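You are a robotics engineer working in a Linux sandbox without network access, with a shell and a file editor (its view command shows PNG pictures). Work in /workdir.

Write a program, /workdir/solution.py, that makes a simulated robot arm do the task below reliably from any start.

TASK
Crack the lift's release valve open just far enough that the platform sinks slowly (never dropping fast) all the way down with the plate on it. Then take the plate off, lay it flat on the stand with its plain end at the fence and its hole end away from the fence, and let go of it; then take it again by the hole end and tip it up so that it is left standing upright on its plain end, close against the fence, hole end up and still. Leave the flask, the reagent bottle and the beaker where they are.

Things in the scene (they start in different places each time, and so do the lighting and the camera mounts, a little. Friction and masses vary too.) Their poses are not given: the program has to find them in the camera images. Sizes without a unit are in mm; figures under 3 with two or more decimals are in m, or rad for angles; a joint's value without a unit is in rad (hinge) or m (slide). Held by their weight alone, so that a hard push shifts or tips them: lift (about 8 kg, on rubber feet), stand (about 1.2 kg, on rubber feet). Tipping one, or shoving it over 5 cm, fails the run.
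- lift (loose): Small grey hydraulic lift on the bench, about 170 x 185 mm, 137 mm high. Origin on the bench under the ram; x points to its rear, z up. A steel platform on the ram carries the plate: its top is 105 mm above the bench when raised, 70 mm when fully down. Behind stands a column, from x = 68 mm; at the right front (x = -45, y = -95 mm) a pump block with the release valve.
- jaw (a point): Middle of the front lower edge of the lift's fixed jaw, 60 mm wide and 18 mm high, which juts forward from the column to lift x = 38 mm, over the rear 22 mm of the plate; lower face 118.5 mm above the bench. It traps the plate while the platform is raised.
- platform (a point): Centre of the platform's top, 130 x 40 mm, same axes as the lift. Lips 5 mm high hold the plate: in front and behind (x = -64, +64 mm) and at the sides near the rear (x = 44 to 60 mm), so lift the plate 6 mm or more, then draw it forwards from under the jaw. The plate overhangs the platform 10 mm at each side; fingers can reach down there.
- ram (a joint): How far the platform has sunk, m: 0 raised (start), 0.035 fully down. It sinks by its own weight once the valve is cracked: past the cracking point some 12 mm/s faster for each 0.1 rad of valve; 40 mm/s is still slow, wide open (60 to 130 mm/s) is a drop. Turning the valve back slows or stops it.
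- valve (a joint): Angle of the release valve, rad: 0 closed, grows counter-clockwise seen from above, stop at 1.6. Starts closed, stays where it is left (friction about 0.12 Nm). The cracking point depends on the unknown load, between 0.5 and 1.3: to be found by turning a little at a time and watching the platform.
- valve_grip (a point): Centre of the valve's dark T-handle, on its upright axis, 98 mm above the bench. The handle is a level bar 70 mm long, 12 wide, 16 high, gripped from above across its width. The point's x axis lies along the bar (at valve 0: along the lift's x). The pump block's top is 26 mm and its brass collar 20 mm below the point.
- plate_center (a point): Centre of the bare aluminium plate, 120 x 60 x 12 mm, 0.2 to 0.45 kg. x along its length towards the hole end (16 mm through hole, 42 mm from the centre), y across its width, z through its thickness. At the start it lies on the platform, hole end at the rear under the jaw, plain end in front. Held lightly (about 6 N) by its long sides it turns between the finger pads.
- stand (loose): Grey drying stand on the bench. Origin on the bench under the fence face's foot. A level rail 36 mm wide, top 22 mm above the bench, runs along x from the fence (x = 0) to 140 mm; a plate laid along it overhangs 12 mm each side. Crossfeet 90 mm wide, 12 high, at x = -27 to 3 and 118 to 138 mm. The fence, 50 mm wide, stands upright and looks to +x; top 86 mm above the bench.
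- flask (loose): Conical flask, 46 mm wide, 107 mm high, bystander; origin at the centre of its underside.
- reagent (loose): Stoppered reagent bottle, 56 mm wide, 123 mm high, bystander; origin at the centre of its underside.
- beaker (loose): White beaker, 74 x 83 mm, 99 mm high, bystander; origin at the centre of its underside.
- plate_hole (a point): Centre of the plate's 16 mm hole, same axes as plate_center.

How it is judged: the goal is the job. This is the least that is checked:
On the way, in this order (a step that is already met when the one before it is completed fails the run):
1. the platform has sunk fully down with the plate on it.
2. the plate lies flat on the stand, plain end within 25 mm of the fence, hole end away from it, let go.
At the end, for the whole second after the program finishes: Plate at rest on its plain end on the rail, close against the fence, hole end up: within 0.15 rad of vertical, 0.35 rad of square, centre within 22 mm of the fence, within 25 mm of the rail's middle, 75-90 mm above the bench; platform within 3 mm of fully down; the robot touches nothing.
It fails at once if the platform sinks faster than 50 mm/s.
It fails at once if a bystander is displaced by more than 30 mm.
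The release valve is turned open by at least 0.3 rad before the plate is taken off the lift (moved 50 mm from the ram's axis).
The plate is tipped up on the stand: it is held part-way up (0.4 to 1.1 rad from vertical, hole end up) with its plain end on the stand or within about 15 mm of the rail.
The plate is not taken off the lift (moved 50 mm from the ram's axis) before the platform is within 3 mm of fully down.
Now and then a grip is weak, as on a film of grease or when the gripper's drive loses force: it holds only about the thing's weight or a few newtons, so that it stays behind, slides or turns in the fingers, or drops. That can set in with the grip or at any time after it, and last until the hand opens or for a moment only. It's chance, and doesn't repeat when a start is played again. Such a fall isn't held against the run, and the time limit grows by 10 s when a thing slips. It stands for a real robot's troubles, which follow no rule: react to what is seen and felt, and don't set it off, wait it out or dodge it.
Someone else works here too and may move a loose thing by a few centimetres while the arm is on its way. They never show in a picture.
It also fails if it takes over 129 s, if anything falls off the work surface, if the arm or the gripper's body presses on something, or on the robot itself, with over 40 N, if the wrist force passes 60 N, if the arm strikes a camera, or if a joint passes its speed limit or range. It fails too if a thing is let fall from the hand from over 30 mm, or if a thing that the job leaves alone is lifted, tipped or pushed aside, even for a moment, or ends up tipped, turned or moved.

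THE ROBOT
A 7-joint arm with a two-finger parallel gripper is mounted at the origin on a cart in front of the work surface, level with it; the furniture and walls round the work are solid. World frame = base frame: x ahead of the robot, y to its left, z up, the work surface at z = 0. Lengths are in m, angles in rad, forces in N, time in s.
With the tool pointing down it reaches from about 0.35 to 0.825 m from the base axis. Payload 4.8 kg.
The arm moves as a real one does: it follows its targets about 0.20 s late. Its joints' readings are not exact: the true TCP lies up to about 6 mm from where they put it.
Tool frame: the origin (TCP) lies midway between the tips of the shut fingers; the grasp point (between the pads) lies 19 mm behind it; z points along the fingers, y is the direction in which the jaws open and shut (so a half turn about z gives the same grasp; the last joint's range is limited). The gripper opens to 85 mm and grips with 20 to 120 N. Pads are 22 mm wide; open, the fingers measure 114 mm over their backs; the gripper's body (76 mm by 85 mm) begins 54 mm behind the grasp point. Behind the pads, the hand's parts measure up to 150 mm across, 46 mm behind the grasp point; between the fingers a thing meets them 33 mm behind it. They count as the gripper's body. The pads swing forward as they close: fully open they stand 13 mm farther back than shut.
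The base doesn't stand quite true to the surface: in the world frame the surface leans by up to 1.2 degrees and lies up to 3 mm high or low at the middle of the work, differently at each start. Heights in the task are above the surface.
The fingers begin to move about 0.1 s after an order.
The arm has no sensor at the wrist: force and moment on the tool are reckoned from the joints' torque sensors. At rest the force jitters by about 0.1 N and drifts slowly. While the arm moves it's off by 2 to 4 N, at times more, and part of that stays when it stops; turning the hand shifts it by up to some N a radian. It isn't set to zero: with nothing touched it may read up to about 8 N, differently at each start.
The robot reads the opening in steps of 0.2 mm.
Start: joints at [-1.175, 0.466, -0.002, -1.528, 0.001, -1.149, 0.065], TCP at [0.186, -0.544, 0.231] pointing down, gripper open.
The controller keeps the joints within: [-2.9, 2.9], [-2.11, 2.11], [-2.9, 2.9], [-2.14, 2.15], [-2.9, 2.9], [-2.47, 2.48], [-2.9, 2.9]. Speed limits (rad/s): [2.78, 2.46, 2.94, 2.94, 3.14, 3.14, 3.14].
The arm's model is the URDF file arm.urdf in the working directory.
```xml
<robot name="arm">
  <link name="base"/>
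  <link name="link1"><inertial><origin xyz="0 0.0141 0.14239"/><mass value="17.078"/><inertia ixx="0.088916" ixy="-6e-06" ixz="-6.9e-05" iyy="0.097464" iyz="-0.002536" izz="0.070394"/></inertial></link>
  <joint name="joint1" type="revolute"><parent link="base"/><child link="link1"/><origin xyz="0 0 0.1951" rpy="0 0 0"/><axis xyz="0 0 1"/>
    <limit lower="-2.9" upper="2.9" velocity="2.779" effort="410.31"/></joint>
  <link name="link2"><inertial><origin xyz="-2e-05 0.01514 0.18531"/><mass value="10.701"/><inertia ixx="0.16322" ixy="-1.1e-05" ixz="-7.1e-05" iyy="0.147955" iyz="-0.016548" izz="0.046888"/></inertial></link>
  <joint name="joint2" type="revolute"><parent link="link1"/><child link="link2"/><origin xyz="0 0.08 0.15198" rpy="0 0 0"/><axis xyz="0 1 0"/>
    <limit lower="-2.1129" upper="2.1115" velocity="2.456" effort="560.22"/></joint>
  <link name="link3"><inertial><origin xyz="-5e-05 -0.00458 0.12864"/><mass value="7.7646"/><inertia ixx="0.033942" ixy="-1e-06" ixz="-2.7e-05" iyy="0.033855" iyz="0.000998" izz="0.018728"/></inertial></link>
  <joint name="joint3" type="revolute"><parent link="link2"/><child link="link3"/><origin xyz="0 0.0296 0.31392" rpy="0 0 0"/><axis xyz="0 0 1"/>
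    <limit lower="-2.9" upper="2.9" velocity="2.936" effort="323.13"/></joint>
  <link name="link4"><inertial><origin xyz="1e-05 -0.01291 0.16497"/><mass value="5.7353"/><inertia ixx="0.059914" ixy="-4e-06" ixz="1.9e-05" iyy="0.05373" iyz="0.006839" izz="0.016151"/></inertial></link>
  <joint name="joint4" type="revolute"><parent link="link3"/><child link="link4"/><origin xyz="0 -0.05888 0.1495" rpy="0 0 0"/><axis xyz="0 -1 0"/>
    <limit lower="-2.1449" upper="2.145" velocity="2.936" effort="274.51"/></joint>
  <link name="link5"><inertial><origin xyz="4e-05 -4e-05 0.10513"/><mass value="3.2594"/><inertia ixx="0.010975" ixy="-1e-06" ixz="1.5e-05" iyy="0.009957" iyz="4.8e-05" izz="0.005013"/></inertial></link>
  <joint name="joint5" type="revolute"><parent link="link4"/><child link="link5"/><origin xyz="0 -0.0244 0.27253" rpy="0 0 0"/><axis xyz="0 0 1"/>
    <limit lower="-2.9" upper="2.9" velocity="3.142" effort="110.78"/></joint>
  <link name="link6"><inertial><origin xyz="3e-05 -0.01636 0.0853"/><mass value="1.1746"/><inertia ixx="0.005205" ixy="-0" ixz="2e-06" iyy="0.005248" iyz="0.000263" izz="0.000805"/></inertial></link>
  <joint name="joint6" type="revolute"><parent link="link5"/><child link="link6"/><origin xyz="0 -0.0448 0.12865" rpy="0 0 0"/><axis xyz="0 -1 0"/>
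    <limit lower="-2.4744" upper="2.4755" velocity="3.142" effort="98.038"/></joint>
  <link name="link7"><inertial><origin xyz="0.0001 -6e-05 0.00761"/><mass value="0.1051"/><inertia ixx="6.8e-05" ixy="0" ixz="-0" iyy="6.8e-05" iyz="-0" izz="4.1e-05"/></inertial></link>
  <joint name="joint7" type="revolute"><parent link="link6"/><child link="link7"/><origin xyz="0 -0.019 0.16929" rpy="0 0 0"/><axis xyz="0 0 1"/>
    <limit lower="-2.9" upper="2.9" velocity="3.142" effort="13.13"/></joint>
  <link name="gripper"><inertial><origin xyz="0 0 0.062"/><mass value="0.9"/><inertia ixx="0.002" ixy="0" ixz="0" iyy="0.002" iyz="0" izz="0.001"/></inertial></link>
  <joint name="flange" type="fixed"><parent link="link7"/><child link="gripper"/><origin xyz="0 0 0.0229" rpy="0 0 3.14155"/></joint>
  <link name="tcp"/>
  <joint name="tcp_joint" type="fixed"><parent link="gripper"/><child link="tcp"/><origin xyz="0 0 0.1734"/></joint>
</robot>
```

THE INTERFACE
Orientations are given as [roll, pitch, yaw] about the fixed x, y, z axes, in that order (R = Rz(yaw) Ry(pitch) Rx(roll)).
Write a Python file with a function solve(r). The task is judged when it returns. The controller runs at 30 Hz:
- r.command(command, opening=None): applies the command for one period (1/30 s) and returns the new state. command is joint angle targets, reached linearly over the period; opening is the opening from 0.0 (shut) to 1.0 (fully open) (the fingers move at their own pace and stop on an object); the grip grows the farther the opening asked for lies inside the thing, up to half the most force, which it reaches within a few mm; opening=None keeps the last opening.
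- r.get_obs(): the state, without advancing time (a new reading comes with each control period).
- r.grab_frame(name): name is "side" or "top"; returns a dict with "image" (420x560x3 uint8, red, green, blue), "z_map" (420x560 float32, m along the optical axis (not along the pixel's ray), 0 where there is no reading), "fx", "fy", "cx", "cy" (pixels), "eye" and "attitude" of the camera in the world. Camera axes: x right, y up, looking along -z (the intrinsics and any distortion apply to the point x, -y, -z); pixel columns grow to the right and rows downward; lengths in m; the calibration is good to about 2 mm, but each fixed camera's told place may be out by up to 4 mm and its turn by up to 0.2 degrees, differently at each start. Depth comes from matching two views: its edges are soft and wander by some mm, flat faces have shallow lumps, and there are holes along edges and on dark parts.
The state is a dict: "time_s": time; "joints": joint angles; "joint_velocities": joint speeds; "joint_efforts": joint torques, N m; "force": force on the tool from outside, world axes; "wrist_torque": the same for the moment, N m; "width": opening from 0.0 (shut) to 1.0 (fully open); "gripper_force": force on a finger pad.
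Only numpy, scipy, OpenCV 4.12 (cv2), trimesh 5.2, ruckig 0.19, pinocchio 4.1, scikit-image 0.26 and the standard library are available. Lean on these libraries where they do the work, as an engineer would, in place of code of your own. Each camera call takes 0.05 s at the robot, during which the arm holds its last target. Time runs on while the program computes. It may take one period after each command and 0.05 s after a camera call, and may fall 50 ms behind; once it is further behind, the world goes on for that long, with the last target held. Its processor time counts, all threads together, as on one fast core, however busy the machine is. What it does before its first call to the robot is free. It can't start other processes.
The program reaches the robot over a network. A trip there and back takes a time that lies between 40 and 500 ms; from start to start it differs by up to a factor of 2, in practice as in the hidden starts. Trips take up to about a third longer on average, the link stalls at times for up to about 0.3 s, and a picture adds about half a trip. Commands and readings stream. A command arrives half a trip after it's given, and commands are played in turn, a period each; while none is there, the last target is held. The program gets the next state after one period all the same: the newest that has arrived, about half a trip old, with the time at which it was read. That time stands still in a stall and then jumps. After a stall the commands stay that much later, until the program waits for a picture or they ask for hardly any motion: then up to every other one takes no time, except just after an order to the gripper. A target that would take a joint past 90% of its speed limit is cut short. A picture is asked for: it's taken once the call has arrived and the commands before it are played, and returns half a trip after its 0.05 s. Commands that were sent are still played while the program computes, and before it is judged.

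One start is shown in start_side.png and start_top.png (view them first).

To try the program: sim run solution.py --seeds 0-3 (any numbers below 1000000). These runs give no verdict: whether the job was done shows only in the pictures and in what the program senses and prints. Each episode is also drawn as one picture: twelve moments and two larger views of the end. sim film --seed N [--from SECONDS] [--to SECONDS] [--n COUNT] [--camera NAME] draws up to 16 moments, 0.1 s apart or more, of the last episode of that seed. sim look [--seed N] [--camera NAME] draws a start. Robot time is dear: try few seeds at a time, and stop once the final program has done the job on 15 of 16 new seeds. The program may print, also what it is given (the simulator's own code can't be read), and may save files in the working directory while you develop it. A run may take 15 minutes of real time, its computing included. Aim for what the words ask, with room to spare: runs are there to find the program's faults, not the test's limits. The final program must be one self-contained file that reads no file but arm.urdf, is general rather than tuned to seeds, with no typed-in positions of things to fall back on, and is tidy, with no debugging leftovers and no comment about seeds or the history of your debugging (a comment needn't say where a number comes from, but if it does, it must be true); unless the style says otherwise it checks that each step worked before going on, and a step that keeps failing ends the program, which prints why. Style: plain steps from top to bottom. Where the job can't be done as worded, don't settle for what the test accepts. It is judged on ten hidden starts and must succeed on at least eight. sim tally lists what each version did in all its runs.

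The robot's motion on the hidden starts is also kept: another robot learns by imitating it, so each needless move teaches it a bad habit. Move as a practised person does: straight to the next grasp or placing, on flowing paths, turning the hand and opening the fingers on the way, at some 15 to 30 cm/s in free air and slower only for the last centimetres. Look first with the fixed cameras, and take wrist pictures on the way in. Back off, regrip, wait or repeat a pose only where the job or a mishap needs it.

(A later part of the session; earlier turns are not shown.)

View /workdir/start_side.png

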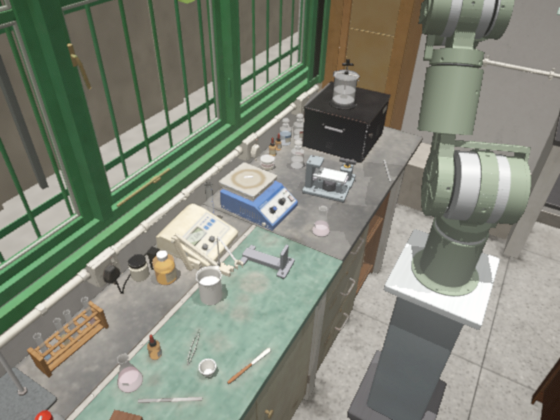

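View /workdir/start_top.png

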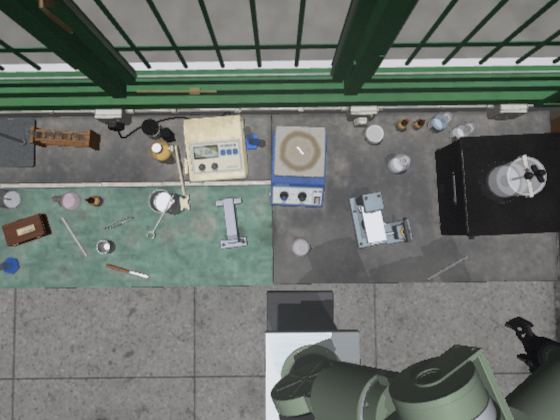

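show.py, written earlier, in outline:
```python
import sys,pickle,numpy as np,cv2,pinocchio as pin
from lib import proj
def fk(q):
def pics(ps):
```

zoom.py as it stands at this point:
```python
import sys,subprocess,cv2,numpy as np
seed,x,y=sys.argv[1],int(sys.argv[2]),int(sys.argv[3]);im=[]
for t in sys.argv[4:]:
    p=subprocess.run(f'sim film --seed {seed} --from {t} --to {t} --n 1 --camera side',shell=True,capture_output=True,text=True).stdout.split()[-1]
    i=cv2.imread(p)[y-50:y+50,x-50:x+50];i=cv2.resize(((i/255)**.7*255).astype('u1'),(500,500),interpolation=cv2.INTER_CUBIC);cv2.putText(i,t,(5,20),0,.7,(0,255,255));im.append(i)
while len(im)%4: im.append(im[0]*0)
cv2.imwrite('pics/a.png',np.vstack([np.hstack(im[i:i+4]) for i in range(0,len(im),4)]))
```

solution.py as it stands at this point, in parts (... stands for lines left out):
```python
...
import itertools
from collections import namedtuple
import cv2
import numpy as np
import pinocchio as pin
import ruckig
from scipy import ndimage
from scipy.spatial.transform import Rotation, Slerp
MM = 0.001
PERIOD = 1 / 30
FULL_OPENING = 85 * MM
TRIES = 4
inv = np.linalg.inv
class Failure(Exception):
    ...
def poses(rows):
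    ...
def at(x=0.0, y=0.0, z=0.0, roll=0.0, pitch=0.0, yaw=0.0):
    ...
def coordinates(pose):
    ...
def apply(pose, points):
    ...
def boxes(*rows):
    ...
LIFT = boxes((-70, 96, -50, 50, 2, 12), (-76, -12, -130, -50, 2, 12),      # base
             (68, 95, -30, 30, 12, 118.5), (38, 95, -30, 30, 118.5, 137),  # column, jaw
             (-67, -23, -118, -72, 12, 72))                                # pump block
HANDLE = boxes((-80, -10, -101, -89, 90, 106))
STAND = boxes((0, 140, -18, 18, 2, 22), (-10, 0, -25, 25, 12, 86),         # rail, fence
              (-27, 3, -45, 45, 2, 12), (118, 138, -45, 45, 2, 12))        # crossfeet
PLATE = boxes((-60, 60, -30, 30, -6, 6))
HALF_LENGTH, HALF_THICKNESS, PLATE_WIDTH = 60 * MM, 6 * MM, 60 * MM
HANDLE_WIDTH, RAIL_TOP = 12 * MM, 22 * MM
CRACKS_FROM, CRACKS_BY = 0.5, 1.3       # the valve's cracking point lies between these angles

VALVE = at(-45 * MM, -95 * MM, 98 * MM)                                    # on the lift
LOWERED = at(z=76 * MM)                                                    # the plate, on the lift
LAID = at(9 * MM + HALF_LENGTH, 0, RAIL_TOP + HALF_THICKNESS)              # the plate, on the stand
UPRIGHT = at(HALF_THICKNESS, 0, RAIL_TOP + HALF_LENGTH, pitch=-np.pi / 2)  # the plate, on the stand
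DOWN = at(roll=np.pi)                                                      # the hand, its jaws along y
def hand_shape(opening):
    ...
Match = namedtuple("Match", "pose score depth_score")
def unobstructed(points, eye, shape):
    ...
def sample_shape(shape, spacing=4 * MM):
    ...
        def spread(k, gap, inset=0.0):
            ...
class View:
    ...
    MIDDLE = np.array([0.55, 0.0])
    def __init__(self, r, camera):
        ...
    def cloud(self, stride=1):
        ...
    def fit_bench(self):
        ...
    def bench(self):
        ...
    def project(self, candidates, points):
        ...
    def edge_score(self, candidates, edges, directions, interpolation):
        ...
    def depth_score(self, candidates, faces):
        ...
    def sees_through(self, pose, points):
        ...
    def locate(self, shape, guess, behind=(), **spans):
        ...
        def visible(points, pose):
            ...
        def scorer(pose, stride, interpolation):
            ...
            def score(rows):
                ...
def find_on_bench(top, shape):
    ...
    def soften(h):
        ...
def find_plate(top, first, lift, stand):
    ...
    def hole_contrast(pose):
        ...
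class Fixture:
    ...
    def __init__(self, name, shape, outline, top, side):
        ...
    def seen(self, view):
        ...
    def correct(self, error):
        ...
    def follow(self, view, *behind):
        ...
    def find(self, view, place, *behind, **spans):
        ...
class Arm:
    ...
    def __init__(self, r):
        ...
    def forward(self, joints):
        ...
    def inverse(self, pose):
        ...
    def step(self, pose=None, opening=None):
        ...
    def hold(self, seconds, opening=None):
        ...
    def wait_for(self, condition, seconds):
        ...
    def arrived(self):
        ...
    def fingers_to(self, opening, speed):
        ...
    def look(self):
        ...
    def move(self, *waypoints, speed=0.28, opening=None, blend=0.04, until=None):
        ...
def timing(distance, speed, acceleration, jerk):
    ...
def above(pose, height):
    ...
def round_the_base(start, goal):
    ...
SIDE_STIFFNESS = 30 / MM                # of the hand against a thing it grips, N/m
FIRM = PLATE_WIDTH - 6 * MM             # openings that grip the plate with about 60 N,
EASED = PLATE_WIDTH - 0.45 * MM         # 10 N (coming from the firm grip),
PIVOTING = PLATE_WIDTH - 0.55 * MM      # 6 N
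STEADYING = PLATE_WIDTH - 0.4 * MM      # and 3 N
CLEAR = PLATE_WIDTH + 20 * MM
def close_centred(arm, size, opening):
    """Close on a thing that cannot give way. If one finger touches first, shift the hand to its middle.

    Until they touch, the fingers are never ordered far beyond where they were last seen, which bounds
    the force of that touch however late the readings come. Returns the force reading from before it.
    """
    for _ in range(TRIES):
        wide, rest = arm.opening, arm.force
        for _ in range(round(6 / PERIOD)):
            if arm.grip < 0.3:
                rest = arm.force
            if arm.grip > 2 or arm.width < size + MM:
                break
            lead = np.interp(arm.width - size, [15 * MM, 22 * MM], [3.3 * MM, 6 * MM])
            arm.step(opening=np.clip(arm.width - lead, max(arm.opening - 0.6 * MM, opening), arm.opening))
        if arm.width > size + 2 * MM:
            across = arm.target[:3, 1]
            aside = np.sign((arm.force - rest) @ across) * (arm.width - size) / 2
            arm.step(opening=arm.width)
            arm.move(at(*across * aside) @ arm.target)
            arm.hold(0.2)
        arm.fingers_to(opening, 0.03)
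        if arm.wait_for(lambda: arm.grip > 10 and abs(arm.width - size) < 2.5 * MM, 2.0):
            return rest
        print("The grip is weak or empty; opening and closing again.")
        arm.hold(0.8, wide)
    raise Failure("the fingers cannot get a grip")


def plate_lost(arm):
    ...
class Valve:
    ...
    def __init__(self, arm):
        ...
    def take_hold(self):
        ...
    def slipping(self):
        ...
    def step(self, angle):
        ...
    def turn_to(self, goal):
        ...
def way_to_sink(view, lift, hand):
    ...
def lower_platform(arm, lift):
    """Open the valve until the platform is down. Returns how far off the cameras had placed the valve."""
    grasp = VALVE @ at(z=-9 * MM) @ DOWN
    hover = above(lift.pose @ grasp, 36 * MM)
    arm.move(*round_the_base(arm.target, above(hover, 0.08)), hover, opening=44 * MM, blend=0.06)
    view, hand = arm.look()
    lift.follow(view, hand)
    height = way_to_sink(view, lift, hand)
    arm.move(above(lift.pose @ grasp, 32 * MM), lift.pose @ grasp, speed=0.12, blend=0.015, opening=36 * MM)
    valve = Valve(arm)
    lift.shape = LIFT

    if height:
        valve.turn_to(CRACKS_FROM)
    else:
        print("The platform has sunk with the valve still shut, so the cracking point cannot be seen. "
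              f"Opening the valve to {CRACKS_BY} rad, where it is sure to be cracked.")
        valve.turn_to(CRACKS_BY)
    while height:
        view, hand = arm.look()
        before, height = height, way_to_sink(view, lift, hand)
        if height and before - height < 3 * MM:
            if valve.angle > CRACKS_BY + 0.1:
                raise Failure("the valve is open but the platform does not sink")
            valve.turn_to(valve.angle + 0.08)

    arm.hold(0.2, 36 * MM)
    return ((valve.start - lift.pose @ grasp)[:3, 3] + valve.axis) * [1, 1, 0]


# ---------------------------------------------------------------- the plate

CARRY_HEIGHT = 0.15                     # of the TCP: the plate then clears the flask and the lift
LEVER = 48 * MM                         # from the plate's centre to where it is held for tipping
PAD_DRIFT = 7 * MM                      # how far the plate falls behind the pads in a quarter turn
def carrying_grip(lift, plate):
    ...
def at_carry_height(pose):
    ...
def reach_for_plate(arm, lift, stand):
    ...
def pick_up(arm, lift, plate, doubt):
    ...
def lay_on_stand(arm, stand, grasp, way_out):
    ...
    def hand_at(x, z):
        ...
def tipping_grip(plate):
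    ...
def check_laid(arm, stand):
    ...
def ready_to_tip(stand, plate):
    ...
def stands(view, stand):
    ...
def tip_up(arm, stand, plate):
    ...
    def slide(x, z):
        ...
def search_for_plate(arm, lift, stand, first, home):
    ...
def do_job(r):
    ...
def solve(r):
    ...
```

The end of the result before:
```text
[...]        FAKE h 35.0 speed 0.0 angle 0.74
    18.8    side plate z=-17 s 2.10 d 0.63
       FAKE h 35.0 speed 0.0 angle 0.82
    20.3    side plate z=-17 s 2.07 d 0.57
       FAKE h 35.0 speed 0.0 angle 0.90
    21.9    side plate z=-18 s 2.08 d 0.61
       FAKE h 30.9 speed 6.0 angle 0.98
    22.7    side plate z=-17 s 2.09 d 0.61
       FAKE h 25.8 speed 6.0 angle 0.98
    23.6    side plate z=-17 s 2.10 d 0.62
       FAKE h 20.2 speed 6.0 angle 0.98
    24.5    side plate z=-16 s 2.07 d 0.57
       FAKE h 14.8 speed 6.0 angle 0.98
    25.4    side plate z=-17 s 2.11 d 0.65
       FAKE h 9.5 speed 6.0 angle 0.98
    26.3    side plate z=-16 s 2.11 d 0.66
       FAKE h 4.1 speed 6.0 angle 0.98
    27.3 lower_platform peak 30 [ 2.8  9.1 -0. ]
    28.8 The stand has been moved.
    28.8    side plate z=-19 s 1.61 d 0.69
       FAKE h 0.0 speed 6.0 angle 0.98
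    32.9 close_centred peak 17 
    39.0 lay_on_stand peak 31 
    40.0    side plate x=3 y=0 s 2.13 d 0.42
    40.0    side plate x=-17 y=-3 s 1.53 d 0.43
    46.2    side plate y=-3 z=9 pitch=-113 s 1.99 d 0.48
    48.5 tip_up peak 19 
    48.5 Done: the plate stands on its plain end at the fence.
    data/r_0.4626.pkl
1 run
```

```bash
cd /workdir; cat > v7.py <<'E'
import sys,pickle,glob,numpy as np,cv2,solution as S
from solution import *
from show import fk
class F:
    def __init__(s,f): s.f=f
    def grab_frame(s,n): return s.f
V=lambda x:View(F(x[1]),x[0])
for p in sorted(glob.glob('data/r_*')):
    log,fr=pickle.load(open(p,'rb'));t,s=V(fr[0]),V(fr[1]);sh=np.vstack([LIFT,HANDLE]);L=Fixture('l',sh,np.vstack([sh,PLATE+[0,0,.09]]),t,s)
    Q=apply(inv(L.seen(t)),t.cloud().reshape(-1,3));h=np.median(Q[(abs(Q[:,0]+.012)<.032)&(abs(Q[:,1])<.018),2])-.082;out='%s top %.2fs %.0f |'%(p[-10:-4],fr[0][2]['time_s'],h*1e3)
    for x in fr[1:(6 if '4464' in p else 3)]:
        m=L.find(V(x),above(LOWERED,.016),(hand_shape(x[2]['width']*.085),fk(x[2]['joints'])),z=.024);out+=' %.2fs %.0f'%(x[2]['time_s'],m.pose[2,3]*1e3+16)
    print(out)
E
python v7.py; python show.py t 0.4464 10 14.5 6; python zoom.py 14 310 280 0 5 10.5 11.5 12.3 12.8 13.3 13.8 14.3 14.8 15.3 16
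```

View /workdir/pics/a.png

```text
0.4461 top 0.24s -0 | 0.69s 2 5.32s 0
0.4464 top 0.36s 35 | 0.84s 34 5.81s 36 13.93s 18 14.74s 4 16.92s -1
0.4504 top 0.35s 16 | 0.80s 9 4.57s 1
0.4554 top 0.27s 10 | 0.58s 5 5.54s -2
0.4567 top 0.38s 4 | 0.93s 2 4.83s 1
0.4598 top 0.51s 5 | 1.13s 1 6.09s -1
0.4626 top 0.39s 5 | 1.15s -2 6.24s -3
0.4632 top 0.28s 2 | 0.74s -3 3.94s -4
0.4681 top 0.31s 21 | 0.72s 16 4.18s -0
0.4724 top 0.32s 13 | 0.72s 6 5.39s -1
0.4748 top 0.37s 0 | 0.84s -1 5.52s -1
0.4884 top 0.35s 23 | 0.84s 18 4.29s 0
0.4913 top 0.32s 22 | 0.82s 12 4.04s -4
0.4994 top 0.26s 9 | 0.59s 2 5.49s 1
0.5020 top 0.38s 14 | 0.97s 4 4.67s -1
10.10 w 11.60 15.72 g 2.7 [-3.1  5.9  1. ] [431.8 191.2  86.2] [-0.1 -2.  -0.1] 0.17
10.31 w 11.60 15.72 g 2.8 [-3.4  5.6  1.1] [431.8 191.2  86.2] [-0.1 -2.  -0.1] 0.17
10.48 w 11.60 14.05 g 10.2 [-7.4 20.4  2.9] [431.8 191.2  86.2] [-0.1 -1.8 -0.1] 0.17
10.71 w 11.60 12.21 g 29.0 [-11.   32.3   7.2] [431.8 190.7  86.3] [-0.1 -1.2 -0.1] 0.17
10.88 w 11.60 12.21 g 29.0 [-11.   32.4   7.2] [431.7 190.9  86.3] [-0.1 -1.4 -0.1] 0.17
11.12 w 11.60 12.21 g 29.2 [-11.   32.5   7.1] [431.7 191.1  86.4] [ 0.  -1.6 -0.2] 0.17
11.28 w 11.60 12.21 g 29.1 [-10.4  31.4   6.3] [431.6 191.3  86.4] [ 0.1 -1.8 -0.2] 0.19
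11.53 w 11.60 12.21 g 28.9 [-9.3 28.3  6.3] [431.6 191.4  86.4] [ 0.1 -1.9 -0.2] 0.22
11.71 w 11.60 12.21 g 28.8 [-7.8 26.2  6.1] [431.5 191.4  86.5] [ 0.2 -1.9 -0.3] 0.24
11.92 w 11.60 12.21 g 28.6 [-7.3 23.8  5.1] [431.5 191.3  86.5] [ 0.2 -1.9 -0.3] 0.26
12.12 w 11.60 12.21 g 28.5 [-6.  22.3  5.3] [431.6 191.2  86.5] [ 0.1 -1.8 -0.4] 0.29
12.29 w 11.60 12.21 g 28.4 [-5.3 19.2  5.6] [431.7 191.1  86.6] [ 0.  -1.7 -0.4] 0.32
12.52 w 11.60 12.21 g 28.2 [-2.6 15.3  6.2] [431.8 190.8  86.6] [-0.1 -1.5 -0.4] 0.37
12.70 w 11.60 12.21 g 28.1 [-0.9 10.7  6.4] [432.  190.6  86.6] [-0.2 -1.3 -0.5] 0.42
12.90 w 11.60 12.21 g 27.9 [0.5 6.5 7.3] [432.  190.6  86.7] [-0.2 -1.3 -0.5] 0.49
13.09 w 11.60 12.21 g 27.9 [ 4.3 -0.8  5.3] [432.  190.6  86.7] [-0.2 -1.4 -0.5] 0.57
13.27 w 11.60 12.21 g 27.8 [ 4.2 -1.8  4.2] [432.  190.6  86.7] [-0.1 -1.6 -0.5] 0.64
14.03 w 11.60 12.21 g 27.7 [ 5.2 -5.1  4.5] [432.  190.6  86.7] [-0.1 -1.6 -0.5] 0.67
```

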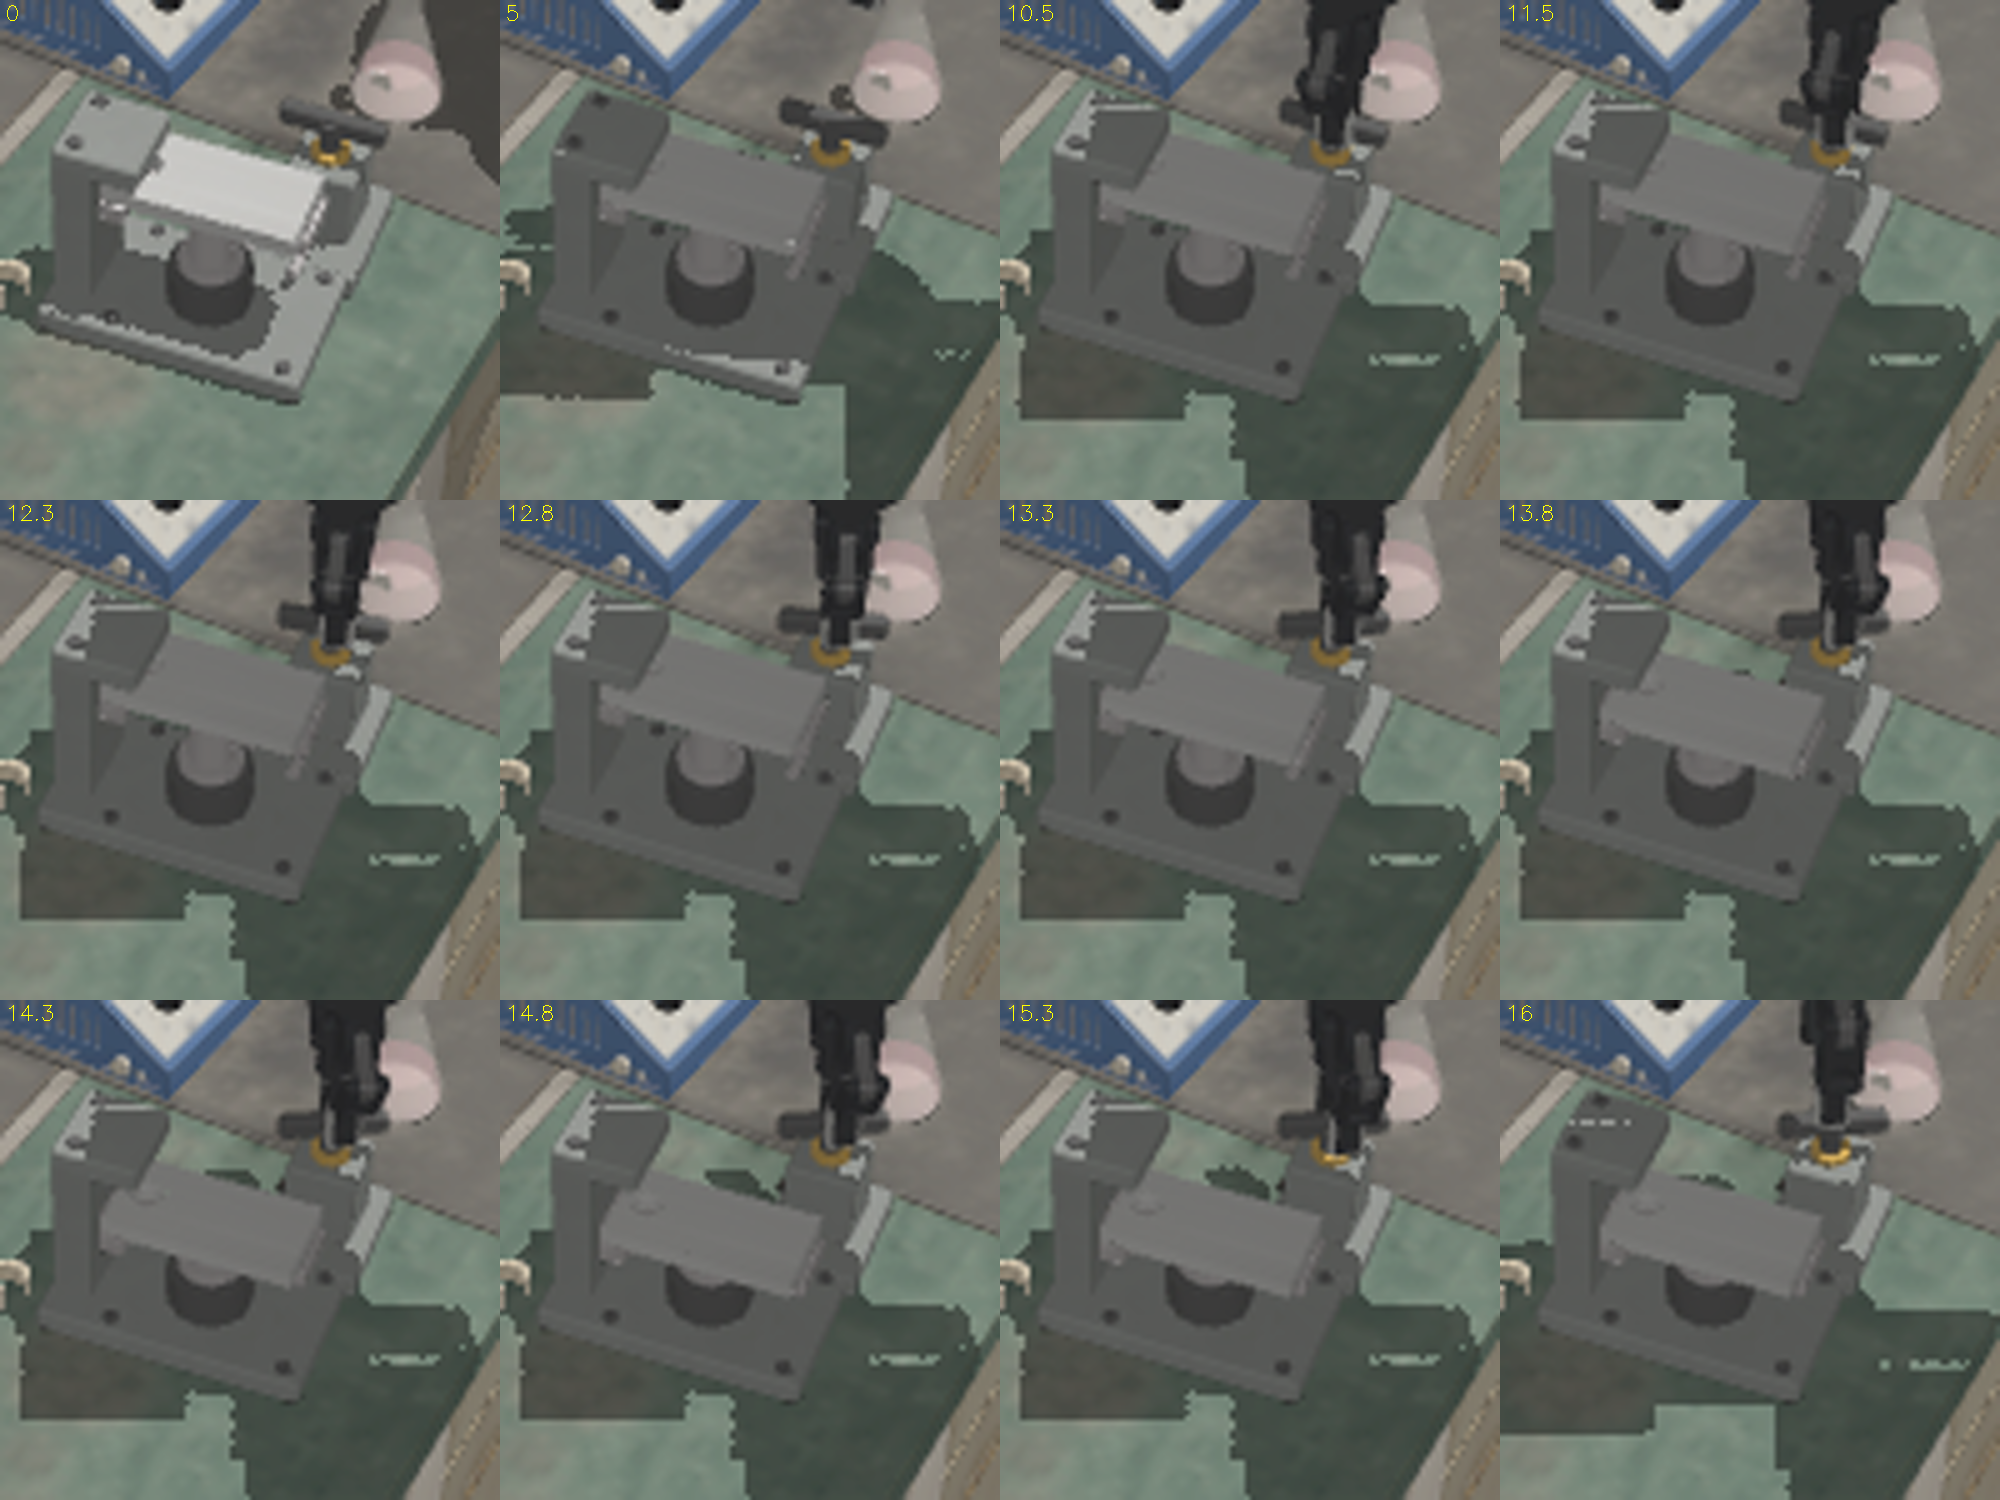

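```bash
cd /workdir; python - <<'E'
s=open('solution.py').read()
def sub(a,b):
    global s
    assert s.count(a)==1,(a,s.count(a)); s=s.replace(a,b)
a=s.index('    if height:\n');b=s.index('    arm.hold(0.2, 36 * MM)')
s=s[:a]+'''    if not height:
        print("The platform has already sunk with the valve shut, so there is no cracking point to find.")
    sinking = False
    while height:
        if not sinking:
            if valve.angle > CRACKS_BY + 0.1:
                raise Failure("the valve is open but the platform does not sink")
            valve.turn_to(valve.angle + 0.1)
        view, hand = arm.look()
        before, height = height, way_to_sink(view, lift, hand)
        sinking = before - height > 4 * MM
        if not height:
            print(f"The platform came down with the valve at {valve.angle:.1f} rad.")
    if valve.angle < CRACKS_FROM:       # nothing can drop now; leave the valve properly cracked
        valve.turn_to(CRACKS_FROM)

'''+s[b:]
sub("# the valve's cracking point lies between these angles","# the valve's nominal range of cracking points")
sub('[15 * MM, 22 * MM]','[17 * MM, 25 * MM]')
sub('blend=0.015, opening=36 * MM)','blend=0.015, opening=39 * MM)')
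open('solution.py','w').write(s)
E
sim run dev.py --seeds 14 | grep -v -e '  0.0  ' -e drawn -e 'side lift' -e 'side stand'; sed -n '175,600p' solution.py
```

```text
seed 14: ran (42.46 s, 0.43 s of it while the program computed)
  peaks (forces smoothed over 0.04 s; joint_speed as a share of its limit): {'wrist_N': 29.63, 'joint_speed': 0.45}
  printed:
    5.1    side plate z=19 s 1.39 d 0.70
    11.0 close_centred peak 25 
    12.4    side plate z=20 s 1.43 d 0.74
    14.1    side plate z=19 s 1.36 d 0.61
    15.7    side plate z=11 s 1.42 d 0.76
    16.6    side plate z=3 s 1.40 d 0.68
    17.4    side plate z=-3 s 1.49 d 0.71
    18.1    side plate z=-10 s 1.53 d 0.73
    18.8    side plate z=-17 s 1.50 d 0.68
    18.8 The platform came down with the valve at 0.3 rad.
    20.5 lower_platform peak 25 [3.4 1.8 0. ]
    21.9    side plate z=-25 s 1.56 d 0.67
    25.5 close_centred peak 13 
    31.4 lay_on_stand peak 24 
    32.5    side plate x=3 y=1 s 2.57 d 0.69
    32.5    side plate x=-17 y=0 s 2.04 d 0.66
    38.4    side plate y=1 z=11 pitch=-11 s 1.37 d 0.18
    40.5 tip_up peak 17 
    40.5 Done: the plate stands on its plain end at the fence.
    data/r_0.4464.pkl
1 run
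        """
        def visible(points, pose):
            return np.all([unobstructed(apply(inv(where) @ pose, points), apply(inv(where), self.eye), thing)
                           for thing, where in [(shape, pose), *behind]], 0)

        def scorer(pose, stride, interpolation):
            shown = np.flatnonzero(visible(edges, pose))[::stride]
            facing = faces[visible(faces, pose)]
            facing = facing[::len(facing) * stride // 200 + 1]
            if not len(shown) or not len(facing):
                raise Failure("a thing I need to see is hidden from the camera")

            def score(rows):
                candidates = guess @ poses(rows)
                depth = self.depth_score(candidates, facing)
                return self.edge_score(candidates, edges[shown], directions[shown], interpolation) + depth / 2, depth
            return score

        edges, directions, faces = sample_shape(shape)
        span = np.array([spans.get(name, 0) for name in ("x", "y", "z", "roll", "pitch", "yaw")])
        step = np.array([4 * MM] * 3 + [0.06] * 3) * (span > 0)
        grid = np.array(list(itertools.product(
            *[np.linspace(-s, s, 2 * round(s / d) + 1) if s else [0] for s, d in zip(span, step)])))
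        rough = scorer(guess, 3, cv2.INTER_LINEAR)
        scores = np.concatenate([rough(rows)[0] for rows in np.array_split(grid, len(grid) // 500 + 1)])
        starts = grid[np.argsort(-scores)[:4]]
        fine = scorer(guess @ at(*starts[0]), 1, cv2.INTER_CUBIC)
        around = np.array(list(itertools.product(*[(0, -d, d) if d else [0] for d in step])))
        results = []
        for best in starts:
            for scale in (0.5, 0.25, 0.25, 0.12, 0.06):
                score, depth = fine(best + around * scale)
                best = best + around[score.argmax()] * scale
            results.append((score.max(), best, depth[score.argmax()]))
        score, best, depth = max(results, key=lambda result: result[0])
        return Match(guess @ at(*best), score, depth)


def find_on_bench(top, shape):
    """Rough pose of a shape, by matching its heights to those seen from above."""
    cell, corner, size, half = 6 * MM, np.array([0.2, -0.65]), (120, 216), 28
    points = apply(inv(top.bench()), top.cloud().reshape(-1, 3))
    cells = np.round((points[:, :2] - corner) / cell).astype(int)
    keep = ((cells >= 0) & (cells < size)).all(1) & (abs(points[:, 2] - 0.14) < 0.16)
    flat = np.ravel_multi_index(cells[keep].T, size)
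    count, total = (np.bincount(flat, w, np.prod(size)).reshape(size) for w in (None, points[keep, 2]))
    nearest = ndimage.distance_transform_edt(count == 0, return_distances=False, return_indices=True)
    heights = (total / np.maximum(count, 1))[tuple(nearest)]

    def soften(h):
        return np.sqrt(np.clip(h, 0, 0.16) + 0.005).astype(np.float32)

    heights, middle = soften(heights), (shape.min((0, 1)) + shape.max((0, 1)))[:2] / 2
    offsets, matches = np.mgrid[-half:half + 1, -half:half + 1].transpose(1, 2, 0) * cell, []
    for yaw in np.arange(-0.9, 0.91, 0.1):
        turn = at(yaw=yaw)[:2, :2]
        local = offsets @ turn + middle
        template = np.max([((local >= b[0, :2]) & (local <= b[1, :2])).all(-1) * b[1, 2] for b in shape], 0)
        mask = cv2.dilate((template > 0).astype(np.float32), np.ones((7, 7)))
        misfit = cv2.matchTemplate(heights, soften(cv2.GaussianBlur(template, (0, 0), 0.7)), cv2.TM_SQDIFF, mask=mask)
        where = np.array(np.unravel_index(misfit.argmin(), misfit.shape))
        matches.append((misfit.min() / mask.sum(), *(corner + (where + half) * cell - turn @ middle), yaw))
    _, x, y, yaw = min(matches)
    return top.bench() @ at(x, y, yaw=yaw)


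def find_plate(top, first, lift, stand):
    """Find a dropped plate from above: a bright slab where the first picture shows none, or on a fixture."""
    cloud, grey = top.cloud(), top.image.mean(-1)
    possible = cv2.blur(grey - first.image.mean(-1), (9, 9)) > 25
    for fixture in lift, stand:
        possible |= np.linalg.norm((cloud - fixture.seen(top)[:3, 3])[..., :2], axis=-1) < 0.16
    possible &= abs(cloud[..., 2] - 0.06) < 0.07

    pixel = (top.eye[2] - 0.04) / top.focal[0]
    offsets = np.mgrid[-24:25, -24:25][::-1].transpose(1, 2, 0) * pixel @ top.axes[:2, :2].T
    yaws, responses = np.arange(-np.pi / 2, np.pi / 2, 0.15), []
    for yaw in yaws:
        margin = (abs(offsets @ at(yaw=yaw)[:2, :2]) - PLATE[0, 1, :2]).max(-1)
        inside, rim = margin < 0, (margin > 0) & (margin < 10 * MM)
        responses.append(cv2.filter2D(grey, -1, inside / inside.sum() - rim / rim.sum()) * possible)
    response, matches = np.max(responses, 0), []
    for _ in range(4):
        row, column = np.unravel_index(response.argmax(), response.shape)
        guess = at(*cloud[row, column], yaw=yaws[np.argmax([each[row, column] for each in responses])])
        cv2.circle(response, (int(column), int(row)), 10, 0, -1)
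        for span in (16 * MM, 4 * MM):
            points = apply(inv(guess), cloud.reshape(-1, 3))
            points = points[(abs(points) < [40 * MM, 20 * MM, 45 * MM]).all(1)]
            rise_x, rise_y, height = np.linalg.lstsq(np.c_[points[:, :2], np.ones(len(points))], points[:, 2])[0]
            guess = guess @ at(z=height - HALF_THICKNESS, roll=np.arctan(rise_y), pitch=-np.arctan(rise_x))
            match = top.locate(PLATE, guess, x=span, y=span, yaw=0.12)
            guess = match.pose
        matches.append(match)
    best = max(matches, key=lambda match: match.score)
    if best.depth_score < 0.4:
        raise Failure("cannot find the plate")

    if (abs((inv(lift.seen(top) @ LOWERED) @ best.pose)[:3, 3]) < [45 * MM, 20 * MM, 15 * MM]).all():
        found = lift.find(top, LOWERED, x=40 * MM, y=12 * MM, yaw=0.18).pose    # the jaw hides its hole end
        return lift.seen(top) @ LOWERED @ (found if abs(found[0, 3]) > 6 * MM else np.eye(4))

    def hole_contrast(pose):
        spots = np.array([[42, 0, 6], [28, 0, 6], [42, 17, 6], [42, -17, 6]]) * MM
        hole, *around = cv2.remap(grey, *top.project(pose[None], spots)[:2], cv2.INTER_LINEAR)[0]
        return min(around) - hole

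    return max(best.pose, best.pose @ at(yaw=np.pi), key=hole_contrast)


class Fixture:
    """The lift or the stand: its pose for the arm, and how far off that each camera sees it."""

    def __init__(self, name, shape, outline, top, side):
        self.name, self.shape = name, shape
        from_top = top.locate(shape, find_on_bench(top, outline), x=12 * MM, y=12 * MM, yaw=0.12)
        from_side = side.locate(shape, from_top.pose, x=20 * MM, y=20 * MM)
        if min(from_top.depth_score, from_side.depth_score) < 0.25:
            raise Failure(f"cannot find the {name}")
        apart = (from_side.pose - from_top.pose)[:3, 3]
        self.pose = at(*0.35 * apart) @ from_top.pose
        self.bias = {"top": -0.35 * apart, "side": 0.65 * apart}

    def seen(self, view):
        return at(*self.bias[view.camera]) @ self.pose

    def correct(self, error):
        """Take in an error of the cameras that the hand has felt."""
        self.pose = at(*error) @ self.pose
        self.bias = {camera: bias - error for camera, bias in self.bias.items()}

    def follow(self, view, *behind):
        """Take in the new pose if the fixture has been moved. A shift, then a turn, must fit clearly better."""
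        seen = self.seen(view)
        best = view.locate(self.shape, seen, behind, x=2 * MM, y=2 * MM)
        shifted = view.locate(self.shape, seen, behind, x=52 * MM, y=52 * MM)
        if shifted.score > best.score + 0.2 and np.linalg.norm((shifted.pose - seen)[:3, 3]) > 9 * MM:
            print(f"The {self.name} has been moved.")
            turned = view.locate(self.shape, shifted.pose, behind, x=20 * MM, y=20 * MM, yaw=0.24)
            best = turned if turned.score > shifted.score + 0.15 else shifted
            self.pose = self.pose @ inv(seen) @ best.pose
        if best.depth_score < 0.25:
            raise Failure(f"lost sight of the {self.name}")

    def find(self, view, place, *behind, **spans):
        """Look for the plate near a place on the fixture. The match's pose is relative to that place."""
        match = view.locate(PLATE, self.seen(view) @ place, [(self.shape, self.seen(view)), *behind], **spans)
        return match._replace(pose=inv(self.seen(view) @ place) @ match.pose)


# ---------------------------------------------------------------- moving

class Arm:
    """The robot, commanded by tool poses and by openings in metres."""

    def __init__(self, r):
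        self.r, self.model = r, pin.buildModelFromUrdf("arm.urdf")
        self.data, self.tcp = self.model.createData(), self.model.getFrameId("tcp")
        self.state = r.get_obs()
        self.joints, self.opening = np.array(self.state["joints"]), FULL_OPENING
        self.target = self.forward(self.joints)

    def forward(self, joints):
        pin.framesForwardKinematics(self.model, self.data, joints)
        return self.data.oMf[self.tcp].homogeneous.copy()

    def inverse(self, pose):
        """Joints for a pose, near the present ones, with the elbow kept upright."""
        joints = self.joints.copy()
        for _ in range(20):
            now = self.forward(joints)
            error = np.r_[(pose - now)[:3, 3], pin.log3(pose[:3, :3] @ now[:3, :3].T), -joints[2]]
            if abs(error).max() < 1e-5:
                if (joints > self.model.lowerPositionLimit + 0.02).all() and \
                        (joints < self.model.upperPositionLimit - 0.02).all():
                    return joints
                break
            jacobian = pin.computeFrameJacobian(self.model, self.data, joints, self.tcp, pin.LOCAL_WORLD_ALIGNED)
            joints += np.linalg.lstsq(np.vstack([jacobian, np.eye(7)[2]]), error, rcond=1e-4)[0]
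        raise Failure(f"the arm cannot reach {pose[:3, 3].round(3)}")

    pose = property(lambda self: self.forward(np.array(self.state["joints"])))
    force = property(lambda self: np.array(self.state["force"]))
    width = property(lambda self: self.state["width"] * FULL_OPENING)
    grip = property(lambda self: self.state["gripper_force"])

    def step(self, pose=None, opening=None):
        if pose is not None:
            self.joints, self.target = self.inverse(pose), pose
        if opening is not None:
            self.opening = float(np.clip(opening, 0, FULL_OPENING))
        self.state = self.r.command(self.joints, self.opening / FULL_OPENING)

    def hold(self, seconds, opening=None):
        for _ in range(round(seconds / PERIOD)):
            self.step(opening=opening)

    def wait_for(self, condition, seconds):
        """Hold still until the condition is met; returns whether it was."""
        for _ in range(round(seconds / PERIOD)):
            if condition():
                return True
            self.step()
        return False

    def arrived(self):
        return np.linalg.norm((self.pose - self.target)[:3, 3]) < 1.5 * MM

    def fingers_to(self, opening, speed):
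        """Work the fingers at a given pace, closing or opening."""
        while self.opening != opening:
            self.step(opening=np.clip(opening, self.opening - speed * PERIOD, self.opening + speed * PERIOD))

    def look(self):
        """A side picture taken at rest, and the hand as a thing that hides others in it."""
        self.hold(0.2)
        view = View(self.r, "side")
        self.state = self.r.get_obs()
        return view, (hand_shape(self.width), self.pose)

    def move(self, *waypoints, speed=0.28, opening=None, blend=0.04, until=None):
        """Flow through the waypoints with rounded corners. Returns True if until() ended it early."""
        corners = np.array([self.target, *waypoints])
        turns = Rotation.from_matrix(corners[:, :3, :3])
        legs = np.maximum(np.linalg.norm(np.diff(corners[:, :3, 3], axis=0), axis=1),
                          0.16 * (turns[:-1].inv() * turns[1:]).magnitude()) + 1e-6
        knots, first_opening = np.r_[0, np.cumsum(legs)], self.opening
        slerp = Slerp(knots, turns)
        for s in timing(knots[-1], speed, 0.6, 4.0):
            radius = min(blend, s, knots[-1] - s)
            window = np.clip(s + radius * np.linspace(-1, 1, 31), 0, knots[-1])
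            pose = at(*[np.interp(window, knots, corners[:, k, 3]).mean() for k in range(3)])
            pose[:3, :3] = slerp(window).mean().as_matrix()
            self.step(pose, None if opening is None else np.interp(s, [0, 0.7 * knots[-1]], [first_opening, opening]))
            if until and until():
                return True
        return False


def timing(distance, speed, acceleration, jerk):
    """Progress at each control period of a smooth rest-to-rest motion."""
    wish, motion = ruckig.InputParameter(1), ruckig.Trajectory(1)
    wish.current_position, wish.target_position = [0.0], [distance]
    wish.max_velocity, wish.max_acceleration, wish.max_jerk = [speed], [acceleration], [jerk]
    ruckig.Ruckig(1).calculate(wish, motion)
    times = np.linspace(0, motion.duration, int(motion.duration / PERIOD) + 2)[1:]
    return [motion.at_time(t)[0][0] for t in times]


def above(pose, height):
    return at(z=height) @ pose


def round_the_base(start, goal):
    """Waypoints to the goal, bowed outwards where the straight way would come too near the base."""
    half = (coordinates(start) + coordinates(goal)) / 2
    half[:2] *= max(1, 0.44 / np.linalg.norm(half[:2]))
    return at(*half[:3], yaw=half[5]) @ DOWN, goal


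# ---------------------------------------------------------------- gripping

SIDE_STIFFNESS = 30 / MM                # of the hand against a thing it grips, N/m
FIRM = PLATE_WIDTH - 6 * MM             # openings that grip the plate with about 60 N,
EASED = PLATE_WIDTH - 0.45 * MM         # 10 N (coming from the firm grip),
PIVOTING = PLATE_WIDTH - 0.55 * MM      # 6 N
STEADYING = PLATE_WIDTH - 0.4 * MM      # and 3 N
CLEAR = PLATE_WIDTH + 20 * MM


def close_centred(arm, size, opening):
    """Close on a thing that cannot give way. If one finger touches first, shift the hand to its middle.

    Until they touch, the fingers are never ordered far beyond where they were last seen, which bounds
    the force of that touch however late the readings come. Returns the force reading from before it.
    """
    for _ in range(TRIES):
        wide, rest = arm.opening, arm.force
        for _ in range(round(6 / PERIOD)):
            if arm.grip < 0.3:
                rest = arm.force
            if arm.grip > 2 or arm.width < size + MM:
                break
            lead = np.interp(arm.width - size, [17 * MM, 25 * MM], [3.3 * MM, 6 * MM])
            arm.step(opening=np.clip(arm.width - lead, max(arm.opening - 0.6 * MM, opening), arm.opening))
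        if arm.width > size + 2 * MM:
            across = arm.target[:3, 1]
            aside = np.sign((arm.force - rest) @ across) * (arm.width - size) / 2
            arm.step(opening=arm.width)
            arm.move(at(*across * aside) @ arm.target)
            arm.hold(0.2)
        arm.fingers_to(opening, 0.03)
        if arm.wait_for(lambda: arm.grip > 10 and abs(arm.width - size) < 2.5 * MM, 2.0):
            return rest
        print("The grip is weak or empty; opening and closing again.")
        arm.hold(0.8, wide)
    raise Failure("the fingers cannot get a grip")


def plate_lost(arm):
    return arm.width < PLATE_WIDTH - 3 * MM


# ---------------------------------------------------------------- the valve

class Valve:
    """The T-handle in the hand. Its axis is found by feel, from the side force while it turns."""

    def __init__(self, arm):
        self.arm, self.angle = arm, 0.0
        self.take_hold()
        self.start = arm.target
        self.normal, self.moment = 0.02 * np.eye(3), np.zeros(3)    # least-squares sums for the axis
        self.axis, self.give = np.zeros(3), np.zeros(3)             # both from where the hand started

    def take_hold(self):
        self.rest = close_centred(self.arm, HANDLE_WIDTH, HANDLE_WIDTH - 0.4 * MM)

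    def slipping(self):
        return abs(self.arm.width - HANDLE_WIDTH) > 3 * MM

    def step(self, angle):
        """Turn the hand about the axis as known so far, yielding slowly to what force remains."""
        arm = self.arm
        across, pull = arm.pose[:3, 1], (arm.force - self.rest) / SIDE_STIFFNESS
        pulled_to = (arm.pose - self.start)[:3, 3] + pull
        self.give += 0.8 * PERIOD * pull
        self.normal += np.outer(across, across)
        self.moment += across * (across @ pulled_to)
        self.axis += np.clip(0.3 * (np.linalg.solve(self.normal, self.moment) - self.axis), -0.6 * MM, 0.6 * MM)
        along_bar = self.axis @ self.start[:3, 0]
        arm.step(at(*self.axis + self.give) @ self.start @ at(yaw=-angle) @ at(x=-along_bar))
        self.angle = angle

    def turn_to(self, goal):
        """Turn, slowly while the axis is still uncertain, and grip again if the handle slips."""
        for _ in range(TRIES):
            settling = 12
            while settling and not self.slipping():
                speed = min(np.interp(self.angle, [0.1, 0.55], [0.12, 0.7]), np.sqrt(3 * (goal - self.angle)))
                self.step(min(self.angle + speed * PERIOD, goal))
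                settling -= self.angle == goal
            if not self.slipping():
                return
            print("The handle is slipping in the fingers; gripping it again.")
            self.arm.hold(0.6, 40 * MM)
            self.take_hold()
        raise Failure("the valve's handle keeps slipping")


def way_to_sink(view, lift, hand):
    """How far the plate is above its lowest place; 0 if the picture cannot tell it from fully down."""
    match = lift.find(view, above(LOWERED, 16 * MM), hand, z=24 * MM)
    if match.depth_score < 0.2:
        raise Failure("cannot see the plate on the lift")
    height = match.pose[2, 3] + 16 * MM
    return height if height > 5 * MM else 0


def lower_platform(arm, lift):
    """Open the valve until the platform is down. Returns how far off the cameras had placed the valve."""
    grasp = VALVE @ at(z=-9 * MM) @ DOWN
    hover = above(lift.pose @ grasp, 36 * MM)
    arm.move(*round_the_base(arm.target, above(hover, 0.08)), hover, opening=44 * MM, blend=0.06)
    view, hand = arm.look()
    lift.follow(view, hand)
    height = way_to_sink(view, lift, hand)
    arm.move(above(lift.pose @ grasp, 32 * MM), lift.pose @ grasp, speed=0.12, blend=0.015, opening=39 * MM)
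    valve = Valve(arm)
    lift.shape = LIFT

    if not height:
        print("The platform has already sunk with the valve shut, so there is no cracking point to find.")
    sinking = False
    while height:
        if not sinking:
            if valve.angle > CRACKS_BY + 0.1:
                raise Failure("the valve is open but the platform does not sink")
            valve.turn_to(valve.angle + 0.1)
        view, hand = arm.look()
        before, height = height, way_to_sink(view, lift, hand)
        sinking = before - height > 4 * MM
        if not height:
            print(f"The platform came down with the valve at {valve.angle:.1f} rad.")
    if valve.angle < CRACKS_FROM:       # nothing can drop now; leave the valve properly cracked
        valve.turn_to(CRACKS_FROM)

    arm.hold(0.2, 36 * MM)
    return ((valve.start - lift.pose @ grasp)[:3, 3] + valve.axis) * [1, 1, 0]


# ---------------------------------------------------------------- the plate

CARRY_HEIGHT = 0.15                     # of the TCP: the plate then clears the flask and the lift
LEVER = 48 * MM                         # from the plate's centre to where it is held for tipping
PAD_DRIFT = 7 * MM                      # how far the plate falls behind the pads in a quarter turn


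def carrying_grip(lift, plate):
    """The upright hand across the plate, just ahead of its centre so as to clear the lift's jaw."""
    x, y, z, _, _, yaw = coordinates(inv(lift.pose) @ plate @ at(x=-8 * MM))
    return lift.pose @ at(x, y, z - 18 * MM, yaw=yaw) @ DOWN


def at_carry_height(pose):
    return above(pose, max(CARRY_HEIGHT - pose[2, 3], 0))


def reach_for_plate(arm, lift, stand):
    """Go from the valve to above the plate, and check that it is ready to be taken. Returns its pose."""
    hover = above(carrying_grip(lift, lift.pose @ LOWERED), 65 * MM)
    arm.move(above(arm.target, 45 * MM), above(hover, 10 * MM), hover, opening=CLEAR, blend=0.015)
    view, hand = arm.look()
    lift.follow(view, hand)
    stand.follow(view, hand)
    if way_to_sink(view, lift, hand):
        raise Failure("the platform is not fully down")
    return lift.pose @ LOWERED


def pick_up(arm, lift, plate, doubt):
    """Grip the plate, whose place is known to within doubt.

    Returns the hand's pose on it and the way out to carrying height.
    """
    grip = carrying_grip(lift, plate)
```

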